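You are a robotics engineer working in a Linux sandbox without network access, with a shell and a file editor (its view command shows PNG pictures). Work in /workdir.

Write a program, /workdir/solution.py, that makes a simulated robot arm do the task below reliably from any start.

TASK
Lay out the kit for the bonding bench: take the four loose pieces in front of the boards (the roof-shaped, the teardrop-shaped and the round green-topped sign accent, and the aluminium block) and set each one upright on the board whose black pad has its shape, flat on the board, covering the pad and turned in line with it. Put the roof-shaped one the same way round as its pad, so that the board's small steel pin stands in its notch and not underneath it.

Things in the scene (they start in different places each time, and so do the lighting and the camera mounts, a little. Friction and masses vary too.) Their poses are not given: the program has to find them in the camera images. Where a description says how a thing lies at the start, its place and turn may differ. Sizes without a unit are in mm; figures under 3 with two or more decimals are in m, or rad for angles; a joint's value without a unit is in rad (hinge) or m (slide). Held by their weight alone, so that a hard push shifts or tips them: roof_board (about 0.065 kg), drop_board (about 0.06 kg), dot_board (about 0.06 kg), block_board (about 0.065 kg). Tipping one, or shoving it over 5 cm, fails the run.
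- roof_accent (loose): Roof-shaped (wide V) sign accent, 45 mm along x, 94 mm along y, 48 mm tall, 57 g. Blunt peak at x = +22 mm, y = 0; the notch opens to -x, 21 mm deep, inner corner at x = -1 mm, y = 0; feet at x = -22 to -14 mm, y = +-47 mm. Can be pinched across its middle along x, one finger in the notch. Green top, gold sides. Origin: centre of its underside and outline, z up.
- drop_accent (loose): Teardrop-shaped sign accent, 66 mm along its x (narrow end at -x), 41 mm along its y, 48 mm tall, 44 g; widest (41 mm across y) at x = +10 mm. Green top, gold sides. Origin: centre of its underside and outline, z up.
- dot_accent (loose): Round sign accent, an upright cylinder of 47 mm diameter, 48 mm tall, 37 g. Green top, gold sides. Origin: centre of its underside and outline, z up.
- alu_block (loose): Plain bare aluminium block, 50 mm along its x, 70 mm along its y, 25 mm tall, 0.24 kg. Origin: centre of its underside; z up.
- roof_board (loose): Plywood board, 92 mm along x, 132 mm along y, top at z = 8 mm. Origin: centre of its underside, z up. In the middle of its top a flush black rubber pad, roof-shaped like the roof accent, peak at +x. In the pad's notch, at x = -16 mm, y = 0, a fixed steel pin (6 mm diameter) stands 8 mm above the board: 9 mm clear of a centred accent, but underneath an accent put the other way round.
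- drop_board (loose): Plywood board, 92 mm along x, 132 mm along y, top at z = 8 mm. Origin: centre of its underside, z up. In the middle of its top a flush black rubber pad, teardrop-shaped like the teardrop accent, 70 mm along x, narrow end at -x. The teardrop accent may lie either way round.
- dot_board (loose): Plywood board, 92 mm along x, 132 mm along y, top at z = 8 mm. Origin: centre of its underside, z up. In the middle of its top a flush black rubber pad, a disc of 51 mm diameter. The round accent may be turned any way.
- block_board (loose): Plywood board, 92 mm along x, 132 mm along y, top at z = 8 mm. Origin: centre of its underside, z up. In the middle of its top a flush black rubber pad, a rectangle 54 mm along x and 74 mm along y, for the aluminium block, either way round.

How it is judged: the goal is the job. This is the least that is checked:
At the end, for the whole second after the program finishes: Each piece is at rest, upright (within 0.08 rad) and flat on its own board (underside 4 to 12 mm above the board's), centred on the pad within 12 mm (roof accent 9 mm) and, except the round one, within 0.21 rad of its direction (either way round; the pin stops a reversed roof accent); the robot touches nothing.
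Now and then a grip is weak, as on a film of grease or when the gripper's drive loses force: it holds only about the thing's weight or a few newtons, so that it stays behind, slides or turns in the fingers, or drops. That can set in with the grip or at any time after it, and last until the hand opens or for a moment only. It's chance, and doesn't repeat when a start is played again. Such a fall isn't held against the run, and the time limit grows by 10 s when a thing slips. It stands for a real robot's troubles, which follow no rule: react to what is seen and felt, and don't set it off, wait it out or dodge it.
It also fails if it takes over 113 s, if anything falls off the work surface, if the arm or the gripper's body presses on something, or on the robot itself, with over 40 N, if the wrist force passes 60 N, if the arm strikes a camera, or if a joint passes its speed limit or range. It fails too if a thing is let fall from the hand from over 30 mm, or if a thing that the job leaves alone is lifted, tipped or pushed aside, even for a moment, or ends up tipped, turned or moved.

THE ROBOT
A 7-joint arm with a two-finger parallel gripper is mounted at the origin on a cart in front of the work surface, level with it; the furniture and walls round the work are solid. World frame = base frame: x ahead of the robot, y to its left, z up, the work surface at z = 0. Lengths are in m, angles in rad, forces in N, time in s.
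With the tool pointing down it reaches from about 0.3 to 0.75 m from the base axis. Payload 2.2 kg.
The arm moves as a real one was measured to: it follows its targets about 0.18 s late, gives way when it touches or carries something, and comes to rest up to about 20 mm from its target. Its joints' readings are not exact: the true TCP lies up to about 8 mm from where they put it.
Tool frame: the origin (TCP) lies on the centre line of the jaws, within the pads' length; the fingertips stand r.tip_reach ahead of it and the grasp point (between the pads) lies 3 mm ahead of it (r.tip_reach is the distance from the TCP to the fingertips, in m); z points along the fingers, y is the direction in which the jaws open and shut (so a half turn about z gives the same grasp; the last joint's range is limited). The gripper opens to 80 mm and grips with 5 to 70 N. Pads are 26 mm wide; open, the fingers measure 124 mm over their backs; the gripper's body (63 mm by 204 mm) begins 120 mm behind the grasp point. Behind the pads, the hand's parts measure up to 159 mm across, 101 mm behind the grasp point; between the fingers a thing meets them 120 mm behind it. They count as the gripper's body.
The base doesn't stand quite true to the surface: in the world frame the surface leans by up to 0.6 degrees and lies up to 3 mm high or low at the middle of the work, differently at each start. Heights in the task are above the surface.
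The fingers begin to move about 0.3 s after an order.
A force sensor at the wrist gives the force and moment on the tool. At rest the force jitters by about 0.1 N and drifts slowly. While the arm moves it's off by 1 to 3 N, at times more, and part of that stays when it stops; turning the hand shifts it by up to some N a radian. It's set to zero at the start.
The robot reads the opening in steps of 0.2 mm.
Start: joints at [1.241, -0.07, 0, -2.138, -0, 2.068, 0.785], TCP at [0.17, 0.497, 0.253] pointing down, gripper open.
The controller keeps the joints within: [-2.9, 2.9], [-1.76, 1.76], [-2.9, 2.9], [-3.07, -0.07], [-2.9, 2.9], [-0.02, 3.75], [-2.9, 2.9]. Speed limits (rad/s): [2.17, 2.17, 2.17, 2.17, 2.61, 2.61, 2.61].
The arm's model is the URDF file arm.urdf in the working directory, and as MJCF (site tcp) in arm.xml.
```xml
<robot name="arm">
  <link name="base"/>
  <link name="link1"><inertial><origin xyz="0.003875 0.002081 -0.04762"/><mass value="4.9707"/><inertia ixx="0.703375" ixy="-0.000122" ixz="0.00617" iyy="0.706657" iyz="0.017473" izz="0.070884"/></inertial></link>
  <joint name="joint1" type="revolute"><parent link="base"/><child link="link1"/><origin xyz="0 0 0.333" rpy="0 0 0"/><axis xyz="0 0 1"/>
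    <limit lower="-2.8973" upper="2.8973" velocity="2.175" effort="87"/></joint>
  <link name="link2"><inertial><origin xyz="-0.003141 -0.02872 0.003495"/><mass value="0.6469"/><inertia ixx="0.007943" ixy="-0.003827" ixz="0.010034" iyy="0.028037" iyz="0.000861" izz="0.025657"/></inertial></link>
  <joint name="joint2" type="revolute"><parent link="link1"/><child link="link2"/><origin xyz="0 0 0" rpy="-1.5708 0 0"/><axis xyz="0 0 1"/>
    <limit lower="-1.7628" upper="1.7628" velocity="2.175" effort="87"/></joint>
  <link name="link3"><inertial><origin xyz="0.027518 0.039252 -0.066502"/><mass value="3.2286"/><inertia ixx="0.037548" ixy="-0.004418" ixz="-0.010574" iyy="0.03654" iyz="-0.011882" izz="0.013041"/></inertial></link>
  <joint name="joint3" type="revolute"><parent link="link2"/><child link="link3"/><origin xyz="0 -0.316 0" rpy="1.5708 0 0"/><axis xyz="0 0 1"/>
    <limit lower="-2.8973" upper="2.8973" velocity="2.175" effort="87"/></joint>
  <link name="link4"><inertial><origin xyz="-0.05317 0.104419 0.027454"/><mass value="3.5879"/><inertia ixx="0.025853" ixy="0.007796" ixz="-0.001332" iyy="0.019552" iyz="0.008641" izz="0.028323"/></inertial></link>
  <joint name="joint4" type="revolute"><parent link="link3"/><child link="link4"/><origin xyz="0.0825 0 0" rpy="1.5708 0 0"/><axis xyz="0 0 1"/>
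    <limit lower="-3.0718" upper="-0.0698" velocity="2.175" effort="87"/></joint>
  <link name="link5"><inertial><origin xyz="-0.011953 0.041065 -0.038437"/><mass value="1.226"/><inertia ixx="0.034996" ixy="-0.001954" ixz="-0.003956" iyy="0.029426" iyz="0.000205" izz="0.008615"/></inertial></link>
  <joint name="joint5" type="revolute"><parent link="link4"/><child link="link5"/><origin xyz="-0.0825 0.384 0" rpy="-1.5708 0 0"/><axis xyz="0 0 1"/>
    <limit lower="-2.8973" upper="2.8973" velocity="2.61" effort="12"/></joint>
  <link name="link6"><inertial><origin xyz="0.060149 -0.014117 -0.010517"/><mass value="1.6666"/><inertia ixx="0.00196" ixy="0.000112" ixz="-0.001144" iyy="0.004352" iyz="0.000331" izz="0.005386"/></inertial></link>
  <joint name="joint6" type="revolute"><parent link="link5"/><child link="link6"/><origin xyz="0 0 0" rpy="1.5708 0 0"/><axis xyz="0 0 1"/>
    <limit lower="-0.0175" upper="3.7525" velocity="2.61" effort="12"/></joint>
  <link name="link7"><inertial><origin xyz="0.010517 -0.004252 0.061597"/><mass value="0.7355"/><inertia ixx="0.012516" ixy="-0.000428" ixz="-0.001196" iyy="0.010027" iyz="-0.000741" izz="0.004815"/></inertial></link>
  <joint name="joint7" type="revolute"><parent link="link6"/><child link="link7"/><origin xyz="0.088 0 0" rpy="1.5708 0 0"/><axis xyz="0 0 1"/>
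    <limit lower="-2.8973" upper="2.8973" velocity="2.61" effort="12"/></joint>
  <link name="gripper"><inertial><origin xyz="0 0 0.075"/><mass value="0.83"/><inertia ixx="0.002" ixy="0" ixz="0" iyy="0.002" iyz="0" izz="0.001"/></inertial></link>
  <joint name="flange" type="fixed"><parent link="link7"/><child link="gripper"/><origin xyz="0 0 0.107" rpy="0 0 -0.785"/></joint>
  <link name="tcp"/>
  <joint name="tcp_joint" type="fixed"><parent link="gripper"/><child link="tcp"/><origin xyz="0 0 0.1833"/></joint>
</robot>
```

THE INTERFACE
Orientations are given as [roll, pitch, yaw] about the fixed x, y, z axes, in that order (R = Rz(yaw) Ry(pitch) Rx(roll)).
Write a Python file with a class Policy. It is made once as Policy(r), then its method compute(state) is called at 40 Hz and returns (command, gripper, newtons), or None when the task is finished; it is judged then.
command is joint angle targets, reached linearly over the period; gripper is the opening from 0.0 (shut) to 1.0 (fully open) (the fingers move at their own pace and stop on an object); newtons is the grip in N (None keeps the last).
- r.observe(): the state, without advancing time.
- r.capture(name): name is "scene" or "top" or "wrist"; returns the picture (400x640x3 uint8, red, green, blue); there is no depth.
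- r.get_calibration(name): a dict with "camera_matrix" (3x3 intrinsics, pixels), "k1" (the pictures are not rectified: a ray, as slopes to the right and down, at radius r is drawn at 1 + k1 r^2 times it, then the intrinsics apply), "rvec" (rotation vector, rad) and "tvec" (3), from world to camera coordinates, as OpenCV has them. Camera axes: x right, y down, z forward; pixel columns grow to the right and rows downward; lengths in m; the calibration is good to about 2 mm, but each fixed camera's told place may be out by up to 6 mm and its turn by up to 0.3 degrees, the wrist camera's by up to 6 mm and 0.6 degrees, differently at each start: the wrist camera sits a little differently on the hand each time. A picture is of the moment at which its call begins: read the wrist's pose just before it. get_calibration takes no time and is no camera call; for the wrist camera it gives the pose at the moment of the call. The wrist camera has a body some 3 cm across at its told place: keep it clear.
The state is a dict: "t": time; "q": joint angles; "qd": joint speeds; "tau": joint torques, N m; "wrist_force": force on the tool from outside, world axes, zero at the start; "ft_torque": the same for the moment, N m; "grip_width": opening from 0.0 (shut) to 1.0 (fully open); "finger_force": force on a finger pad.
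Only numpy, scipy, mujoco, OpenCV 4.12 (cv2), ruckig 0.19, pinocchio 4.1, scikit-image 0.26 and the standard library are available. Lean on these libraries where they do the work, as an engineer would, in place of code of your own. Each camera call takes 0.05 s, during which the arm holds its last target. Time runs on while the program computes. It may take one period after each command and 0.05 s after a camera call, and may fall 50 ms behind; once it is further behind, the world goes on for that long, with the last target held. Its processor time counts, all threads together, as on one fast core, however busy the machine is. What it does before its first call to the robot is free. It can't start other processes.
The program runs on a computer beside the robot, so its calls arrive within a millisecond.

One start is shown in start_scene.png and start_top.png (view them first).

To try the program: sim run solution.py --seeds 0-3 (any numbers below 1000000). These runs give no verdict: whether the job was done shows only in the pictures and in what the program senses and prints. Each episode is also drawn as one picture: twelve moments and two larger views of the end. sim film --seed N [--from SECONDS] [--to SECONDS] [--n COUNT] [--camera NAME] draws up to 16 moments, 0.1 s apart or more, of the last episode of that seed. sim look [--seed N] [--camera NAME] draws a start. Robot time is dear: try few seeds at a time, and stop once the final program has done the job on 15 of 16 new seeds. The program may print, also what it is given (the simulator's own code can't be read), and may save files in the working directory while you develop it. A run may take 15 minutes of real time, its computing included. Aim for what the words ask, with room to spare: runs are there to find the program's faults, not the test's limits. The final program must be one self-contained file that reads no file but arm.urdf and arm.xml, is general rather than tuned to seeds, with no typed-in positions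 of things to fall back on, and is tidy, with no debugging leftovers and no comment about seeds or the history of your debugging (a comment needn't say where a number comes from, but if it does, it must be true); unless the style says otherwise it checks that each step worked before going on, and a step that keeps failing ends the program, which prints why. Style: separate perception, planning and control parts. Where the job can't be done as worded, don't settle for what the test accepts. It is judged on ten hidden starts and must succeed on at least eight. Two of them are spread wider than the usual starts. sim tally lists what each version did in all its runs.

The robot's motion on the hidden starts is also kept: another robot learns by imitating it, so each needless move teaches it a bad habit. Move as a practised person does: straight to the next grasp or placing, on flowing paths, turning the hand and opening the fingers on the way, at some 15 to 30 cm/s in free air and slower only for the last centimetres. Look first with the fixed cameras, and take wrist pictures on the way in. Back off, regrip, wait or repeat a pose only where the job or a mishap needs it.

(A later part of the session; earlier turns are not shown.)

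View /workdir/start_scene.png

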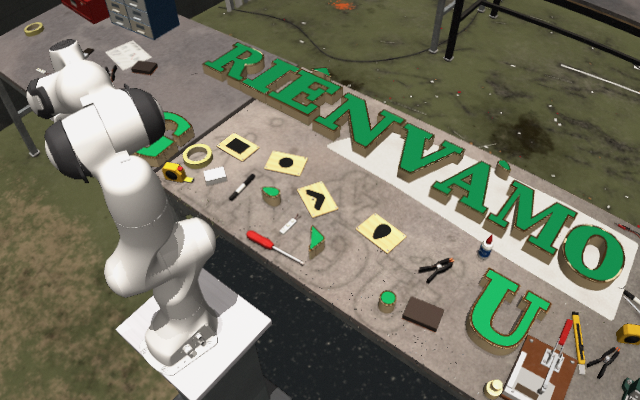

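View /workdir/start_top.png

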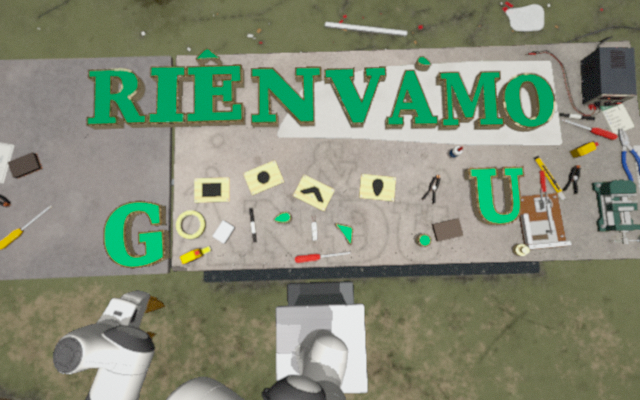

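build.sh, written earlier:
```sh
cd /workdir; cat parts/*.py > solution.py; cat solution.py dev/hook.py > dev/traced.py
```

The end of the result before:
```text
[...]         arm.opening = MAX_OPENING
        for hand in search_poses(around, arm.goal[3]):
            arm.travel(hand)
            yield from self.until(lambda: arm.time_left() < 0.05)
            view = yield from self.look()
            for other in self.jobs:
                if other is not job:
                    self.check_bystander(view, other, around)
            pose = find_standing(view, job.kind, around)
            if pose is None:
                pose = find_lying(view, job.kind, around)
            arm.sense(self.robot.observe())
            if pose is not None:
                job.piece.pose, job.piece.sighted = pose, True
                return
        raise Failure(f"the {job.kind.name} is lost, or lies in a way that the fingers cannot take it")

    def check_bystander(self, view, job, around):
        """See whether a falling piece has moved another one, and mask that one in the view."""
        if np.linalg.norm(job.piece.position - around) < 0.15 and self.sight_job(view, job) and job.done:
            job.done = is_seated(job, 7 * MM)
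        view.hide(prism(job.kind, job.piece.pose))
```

```bash
cd /workdir && sh dev/build.sh && wc -l parts/*.py solution.py && cat parts/10_head.py parts/20_perc.py
```

```bash
cd /workdir && cat parts/25_surv.py parts/30_plan.py
```

```bash
cd /workdir && cat parts/40_ctrl.py; sim tally
```

```bash
cd /workdir && cat parts/50_task.py
```

```text
   252 parts/10_head.py
   171 parts/20_perc.py
   218 parts/25_surv.py
   220 parts/30_plan.py
   193 parts/40_ctrl.py
   432 parts/50_task.py
  1486 solution.py
  2972 total
"""Lay four loose pieces on the boards whose pads have their shapes.

Perception  finds outlines in the top picture and refines them in wrist pictures.
Planning    chooses the order, the grasps and the carrying heights.
Control     streams jerk-limited moves through a model of the compliant arm.
Policy      picks, carries, places and checks each piece, and recovers from slips.

Units are m, rad, N and s.  Poses of things are 4x4 matrices.  A hand pose is
(x, y, z, yaw, pitch) of the TCP; at pitch 0 the fingers point straight down.
"""
from collections import deque
from dataclasses import dataclass, replace
from functools import cache
from itertools import combinations, product

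import cv2
import mujoco
import numpy as np
import ruckig
from scipy.spatial import KDTree
from scipy.spatial.transform import Rotation
from skimage.morphology import remove_small_objects

cv2.setNumThreads(1)

MM = 1e-3
PERIOD = 0.025
CAPTURE_TIME = 0.05
MAX_OPENING = 80 * MM
PAD_HALF_WIDTH = 13 * MM
BOARD_TOP = 8 * MM
FLAT_TOOL, TALL_TOOL = 30 * MM, 80 * MM  # heights allowed for the tools on the bench
WORK_AREA = (0.22, 0.90, -0.64, 0.64)  # x and y bounds within which things are sought


class Failure(Exception):
    """The job cannot go on."""


# ------------------------------------------------------------------ geometry

def rigid(position=(0, 0, 0), rotation=np.eye(3)):
    pose = np.eye(4)
    pose[:3, :3], pose[:3, 3] = rotation, position
    return pose


def turn(vector):
    return cv2.Rodrigues(np.asarray(vector, float))[0]


def upright(position, yaw):
    return rigid(position, turn((0, 0, yaw)))


def hand_frame(hand):
    return rigid(hand[:3], turn((0, 0, hand[3])) @ turn((0, hand[4], 0)) @ np.diag([1., -1., -1.]))


def apply(pose, points):
    return points @ pose[:3, :3].T + pose[:3, 3]


def yaw_of(pose):
    return np.arctan2(pose[1, 0], pose[0, 0])


def tilt_of(pose):
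    return np.arccos(np.clip(pose[2, 2], -1, 1))


def wrap(angle, period=2 * np.pi):
    return (angle + period / 2) % period - period / 2


def mirrored(half):
    """Counter-clockwise polygon from its y >= 0 half, given in mm from +x to -x."""
    half = np.array(half, float)
    return np.vstack([half, (half[half[:, 1] > 0] * (1, -1))[::-1]]) * MM


def rectangle(along_x, along_y):
    return mirrored([(along_x / 2, along_y / 2), (-along_x / 2, along_y / 2)])


def disc(diameter):
    angles = np.linspace(0, 2 * np.pi, 48, endpoint=False)
    return np.c_[np.cos(angles), np.sin(angles)] * diameter / 2 * MM


def at_height(polygon, z):
    return np.c_[polygon, np.full(len(polygon), z)]


# -------------------------------------------------------------------- models

@dataclass(frozen=True)
class Cue:
    """A mix of log red, green and blue that falls by `step` or more across an edge."""
    mix: tuple
    step: float
    either_way: bool = False  # a shadow can reverse the edge
    by_mix: bool = False  # place the edge by the mix alone, since a stronger one runs beside it


GREEN = Cue((-1, 1, 0), 0.25, by_mix=True)
RUBBER = Cue((-0.5, -0.5, 0), 0.25)
WOOD = Cue((0.75, 0.75, -1), 0.10)
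METAL = Cue((0, 0, 1), 0.08, either_way=True)
FINGER = Cue((1.5, -1, -0.5), 0.15)


class Outline:
    """Points on a thing's edges, each with its tangent, outward normal and cue.

    The `foot` is a lower edge, seen only where the side above it faces the camera.
    """

    def __init__(self, *parts, foot=None):
        self.cues = [cue for *_, cue in parts]
        parts = parts + (foot,) if foot else parts
        points, tangents, normals, cues = zip(*parts)
        self.points, self.tangents, self.normals = map(np.vstack, (points, tangents, normals))
        self.part = np.repeat(np.arange(len(parts)), [len(p) for p in points])
        self.mix = np.array([cue.mix for cue in cues], np.float32)[self.part]
        self.step = np.array([cue.step for cue in cues])[self.part]
        self.either_way = np.array([cue.either_way for cue in cues])[self.part]
        self.by_mix = np.array([cue.by_mix for cue in cues])[self.part]
        self.on_top = self.part < len(self.cues)
        self.centre = np.array([0, 0, self.points[self.on_top, 2].mean()])


def rim(polygon, z, cue, spacing=3 * MM):
    """Outline part that runs round a level polygon."""
    sides = np.roll(polygon, -1, 0) - polygon
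    lengths = np.linalg.norm(sides, axis=1)
    ends = np.cumsum(lengths)
    count = int(ends[-1] / spacing)
    along = (np.arange(count) + 0.5) * ends[-1] / count
    i = np.searchsorted(ends, along)
    tangents = sides[i] / lengths[i, None]
    points = polygon[i] + tangents * (along - ends[i] + lengths[i])[:, None]
    return at_height(points, z), at_height(tangents, 0), at_height(tangents[:, ::-1] * (1, -1), 0), cue


@dataclass(frozen=True)
class Pinch:
    """A way to hold a piece, in the piece's frame."""
    centre: tuple  # midway between the pads
    yaw: float  # of the hand
    width: float
    gap: float = 11 * MM  # between the piece and each finger on the way down
    penalty: float = 0.0  # for being less sure than the best way, in seconds

    @property
    def opening(self):
        return min(self.width + 2 * self.gap, MAX_OPENING)


@dataclass(frozen=True, eq=False)
class Kind:
    """What is known beforehand about a piece and its board."""
    name: str
    footprint: np.ndarray
    height: float
    top: Outline
    board: Outline
    symmetry: int  # number of turns in which it looks the same; 0 for round
    ways: int  # number of turns in which it may lie on its pad; 0 for any
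    pinches: tuple
    toppled: tuple  # a pinch for each side that it can lie on; its yaw points to that side
    tip_height: float  # of the fingertips above its underside when it is held
    grip: float


BOARD = rectangle(92, 132)
BOARD_FACE = rectangle(91.3, 131.3)
BLOCK = rectangle(50, 70)
ROOF = mirrored([(22.5, 6.5), (-14, 47), (-20, 47), (-22.5, 31), (-1, 0)])
ROOF_FACE = mirrored([(19, 5), (-16.3, 43.2), (-17.9, 42.5), (-19, 33), (-17, 29)])
ROOF_PAD = mirrored([(24.4, 7.5), (-14, 49.5), (-21.5, 49), (-24.4, 31.5), (-3, 0)])
DROP_FACE = mirrored([(30.2, 0), (28.5, 7.6), (23.5, 13.6), (16.5, 16.6), (10, 17.4), (2.9, 16.9),
                      (-8, 13.9), (-19, 8.8), (-27.6, 3.4), (-30, 0)])
DROP_PAD = mirrored([(35, 0), (33.5, 9), (28.4, 16.4), (20.7, 20.7), (12.8, 22.1), (3.7, 21.3),
                     (-10, 17.3), (-23.7, 11.1), (-33.5, 4.1), (-35, 0)])
DROP = DROP_PAD * (66 / 70, 41 / 44.2)


def board_with(pad):
    return Outline(rim(BOARD_FACE, BOARD_TOP, WOOD, 5 * MM), rim(pad, BOARD_TOP, RUBBER),
                   foot=rim(BOARD, 0, WOOD, 8 * MM))


def also_snug(*pinches):
    """The pinches, and each again with the fingers less wide apart, for tight places."""
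    return pinches + tuple(replace(p, gap=p.gap - 5 * MM, penalty=p.penalty + 1) for p in pinches)


def on_either_side(x, y, down, width):
    return tuple(Pinch((x * MM, side * y * MM), side * down, width * MM) for side in (1, -1))


def accent(name, footprint, face, pad, symmetry, ways, pinches, toppled):
    return Kind(name, footprint, 48 * MM, Outline(rim(face, 48 * MM, GREEN, 2 * MM)), board_with(pad),
                symmetry, ways, also_snug(*pinches), toppled, 18 * MM, 25.0)


KINDS = (
    accent("roof accent", ROOF, ROOF_FACE, ROOF_PAD, 1, 1,
           [Pinch((6 * MM, 0), np.pi / 2, 32 * MM, 12 * MM)], on_either_side(-14.3, -30.3, 0.73, 21)),
    accent("teardrop accent", DROP, DROP_FACE, DROP_PAD, 1, 2,
           [Pinch((7 * MM, 0), 0, 41 * MM)], on_either_side(3, -10.7, 1.82, 64.5)),
    accent("round accent", disc(47), disc(39.4), disc(51), 0, 0,
           [Pinch((0, 0), yaw, 47 * MM) for yaw in np.arange(8) * np.pi / 8], (Pinch((-6 * MM, 0), 0, 47 * MM),)),
    Kind("aluminium block", BLOCK, 25 * MM,
         Outline(rim(BLOCK, 25 * MM, METAL), foot=rim(BLOCK, 0, METAL)),
         board_with(rectangle(54, 74)), 2, 2,
         also_snug(*(Pinch((0, y * MM), np.pi / 2, 50 * MM, penalty=abs(y) / 6) for y in (0, -12, 12)))
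         + (Pinch((0, 0), 0, 70 * MM, 5 * MM, 4.0),), (), 7 * MM, 40.0),
)


def finger_thickness(behind_tip):
    return np.interp(behind_tip / MM, (0, 7.5, 19.7, 33.7, 45.6, 71, 105, 135),
                     (0, 4.6, 10.7, 18, 23.5, 31.3, 38, 39.5)) * MM


@dataclass(eq=False)
class Item:
    """A piece or a board, and where it is believed to be."""
    outline: Outline
    pose: np.ndarray
    sighted: bool = False  # the wrist camera has seen it there

    @property
    def position(self):
        return self.pose[:3, 3]

    @property
    def lying(self):
        return tilt_of(self.pose) > 1.0


@dataclass(eq=False)
class Job:
    """One piece to be put on its board."""
    kind: Kind
    piece: Item
    board: Item
    done: bool = False
    tries: int = 0


# ---------------------------------------------------------------- perception

def log_colour(rgb):
    return np.log(rgb + np.float32(6))


class View:
    """A picture, the pose of its camera, and a mask of what hides the scene in it."""

    def __init__(self, image, calibration, camera=None):
        self.image = image.astype(np.float32)
        self.matrix, self.k1 = calibration["camera_matrix"], calibration["k1"]
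        self.camera = told_pose(calibration) if camera is None else camera
        self.hidden = np.zeros(image.shape[:2], np.uint8)

    def project(self, points):
        local = (points - self.camera[:3, 3]) @ self.camera[:3, :3]
        slopes = np.clip(local[..., :2] / np.maximum(local[..., 2:], 0.01), -1.6, 1.6)
        slopes = slopes * (1 + self.k1 * (slopes ** 2).sum(-1, keepdims=True))
        return slopes * self.matrix.diagonal()[:2] + self.matrix[:2, 2]

    def sample(self, pixels):
        return cv2.remap(self.image, pixels.astype(np.float32), None, cv2.INTER_LINEAR)

    def shows(self, pixels):
        u, v = np.moveaxis(np.rint(pixels).astype(int), -1, 0)
        rows, columns = self.hidden.shape
        inside = (u >= 3) & (u < columns - 3) & (v >= 3) & (v < rows - 3)
        return inside & (self.hidden[v.clip(0, rows - 1), u.clip(0, columns - 1)] == 0)

    def share_shown(self, item):
        return self.shows(self.project(apply(item.pose, item.outline.points))).mean()

    def hide(self, points, margin=3):
        """Mask the convex hull of some points."""
        hull = cv2.convexHull(np.rint(self.project(points)).astype(np.int32))
        cv2.fillConvexPoly(self.hidden, hull, 1)
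        cv2.polylines(self.hidden, [hull], True, 1, 2 * margin)


def told_pose(calibration):
    return np.linalg.inv(rigid(np.ravel(calibration["tvec"]), turn(calibration["rvec"])))


def prism(kind, pose):
    return apply(pose, np.vstack([at_height(kind.footprint, 0), at_height(kind.footprint, kind.height)]))


class Overhead:
    """A picture redrawn from above on a level plane; rows run along x, columns along y."""

    def __init__(self, view, area, z, cell):
        self.origin, self.z, self.cell = np.array(area[::2]), z, cell
        x, y = np.meshgrid(np.arange(*area[:2], self.cell), np.arange(*area[2:], self.cell), indexing="ij")
        pixels = view.project(np.dstack([x, y, np.full_like(x, z)]))
        self.colour = log_colour(view.sample(pixels))
        self.shown = view.shows(pixels)
        self._edges = {}

    def cells(self, points):
        return (points[..., :2] - self.origin) / self.cell

    def edges(self, cue):
        """Outward edge directions, of about unit length where the cue has an edge."""
        if cue not in self._edges:
            value = cv2.GaussianBlur(self.colour @ np.float32(cue.mix), (0, 0), 0.7)
            fall = -np.dstack(np.gradient(value))
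            length = np.sqrt((fall ** 2).sum(-1, keepdims=True) + (cue.step / 2) ** 2)
            self._edges[cue] = np.float32(fall / length * self.shown[..., None])
        return self._edges[cue]

    def match(self, outline, yaws, count=1):
        """The best distinct (score, pose) matches of an outline; a perfect score is 1."""
        field = np.dstack([self.edges(cue) for cue in outline.cues])
        half = int(np.linalg.norm(outline.points[:, :2], axis=1).max() / self.cell) + 2
        points, normals, part = (values[outline.on_top] for values in (outline.points, outline.normals, outline.part))
        scores = []
        for yaw in yaws:
            rotation = turn((0, 0, yaw))
            i, j = (np.rint(points @ rotation.T / self.cell)[:, :2].astype(int) + half).T
            template = np.zeros((2 * half + 1, 2 * half + 1, len(outline.cues), 2), np.float32)
            np.add.at(template, (i, j, part), (normals @ rotation.T)[:, :2] / len(i))
            scores.append(cv2.matchTemplate(field, template.reshape(*template.shape[:2], -1), cv2.TM_CCORR))
        best, which = np.max(scores, 0), np.argmax(scores, 0)
        matches = []
        for _ in range(count):
            i, j = np.unravel_index(best.argmax(), best.shape)
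            x, y = self.origin + (np.array([i, j]) + half) * self.cell
            matches.append((best[i, j], upright((x, y, self.z - outline.centre[2]), yaws[which[i, j]])))
            cv2.circle(best, (int(j), int(i)), int(35 * MM / self.cell), -1, -1)
        return matches


def match_near(view, outline, pose, reach, yaws):
    """The best match of an outline within `reach` of a pose."""
    half = reach + np.linalg.norm(outline.points[:, :2], axis=1).max() + 8 * MM
    x, y, z = pose[:3, 3]
    plan = Overhead(view, (x - half, x + half, y - half, y + half), z + outline.centre[2], 2.5 * MM)
    return plan.match(outline, yaws)[0]


def edge_offsets(view, outline, pixels, normals, reach):
    """How far along each normal, in pixels, the picture has the edge, and whether it has one."""
    pitch = 0.5
    along = np.arange(-reach - 2, reach + 2 + pitch, pitch)
    colours = view.sample(pixels[:, None] + along[None, :, None] * normals[:, None])
    value = np.einsum("nsc,nc->ns", log_colour(colours), outline.mix)
    contrast = (value[:, :-8] - value[:, 8:]) / outline.step[:, None]
    contrast[outline.either_way] = np.abs(contrast[outline.either_way])
    fall = colours[:, 2:-6] - colours[:, 6:-2]
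    slope = np.where(outline.by_mix[:, None], np.einsum("nsc,nc->ns", fall, outline.mix),
                     np.linalg.norm(fall, axis=-1))
    along = along[4:-4]
    merit = np.sqrt(np.maximum(slope, 0)) * np.clip(contrast - 1, 0, 1) * np.exp(-(along / reach) ** 2)
    merit[:, 1:-1] *= (slope[:, 1:-1] >= slope[:, :-2]) & (slope[:, 1:-1] >= slope[:, 2:])
    rows, peak = np.arange(len(pixels)), merit[:, 1:-1].argmax(1) + 1
    before, at, after = slope[rows, peak - 1], slope[rows, peak], slope[rows, peak + 1]
    fraction = np.clip(0.5 * (after - before) / np.maximum(2 * at - before - after, 1e-3), -1, 1)
    return along[peak] + fraction * pitch, merit[rows, peak] > 0.3


@dataclass
class Fit:
    pose: np.ndarray
    seen: float  # share of the outline that is in plain view
    agreement: float  # share of that which lies on an edge in the picture
    misfit: float  # mean distance to the edges, in pixels, each counted up to 2

    @property
    def good(self):
        return self.seen > 0.2 and self.agreement > 0.65


def fit_outline(view, outline, pose, freedom, axes=np.eye(3), pivot=None, reaches=(6, 3, 2)):
    """Move an outline on to the picture's edges by robust Gauss-Newton steps.

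    `freedom` is the prior spread of three shifts along and three turns about `axes`.
    """
    pivot = apply(pose, outline.centre) if pivot is None else pivot
    freedom, change = np.asarray(freedom), np.zeros(6)

    def moved():
        rotation = turn(axes @ (change * freedom)[3:])
        return rigid(pivot + axes @ (change * freedom)[:3] - rotation @ pivot, rotation) @ pose

    for reach in reaches:
        current = moved()
        points = apply(current, outline.points)
        pixels = view.project(points)
        outward = outline.normals @ current[:3, :3].T
        gradient = np.stack([view.project(points + 1e-5 * axis) - pixels for axis in np.eye(3)], -1) / 1e-5
        tangents = np.einsum("nij,nj->ni", gradient, outline.tangents @ current[:3, :3].T)
        normals = tangents[:, ::-1] * (1, -1) / (np.linalg.norm(tangents, axis=1, keepdims=True) + 1e-9)
        normals *= np.sign(np.einsum("ni,nij,nj->n", normals, gradient, outward))[:, None]
        offsets, found = edge_offsets(view, outline, pixels, normals, reach)
        facing = np.einsum("ni,ni->n", outward, view.camera[:3, 3] - points) > 0.03
        shown = view.shows(pixels) & (outline.on_top | facing)
        pull = np.einsum("ni,nij->nj", normals, gradient)
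        jacobian = np.c_[pull @ axes, np.cross(points - pivot, pull) @ axes] * freedom
        step = np.zeros(6)
        for scale in np.geomspace(reach, 0.5, 5):
            weights = (found & shown) / (1 + ((offsets - jacobian @ step) / scale) ** 2)
            weighted = jacobian.T * weights
            step = np.linalg.solve(weighted @ jacobian + np.eye(6), weighted @ offsets - change)
        change += step
    distances = np.where(found, np.minimum(np.abs(offsets - jacobian @ step), 2), 2)[shown]
    top = shown[outline.on_top]
    return Fit(moved(), top.mean(), min((distances < 1).sum() / max(top.sum(), 1), 1),
               distances.sum() / max(len(distances), 1))
```

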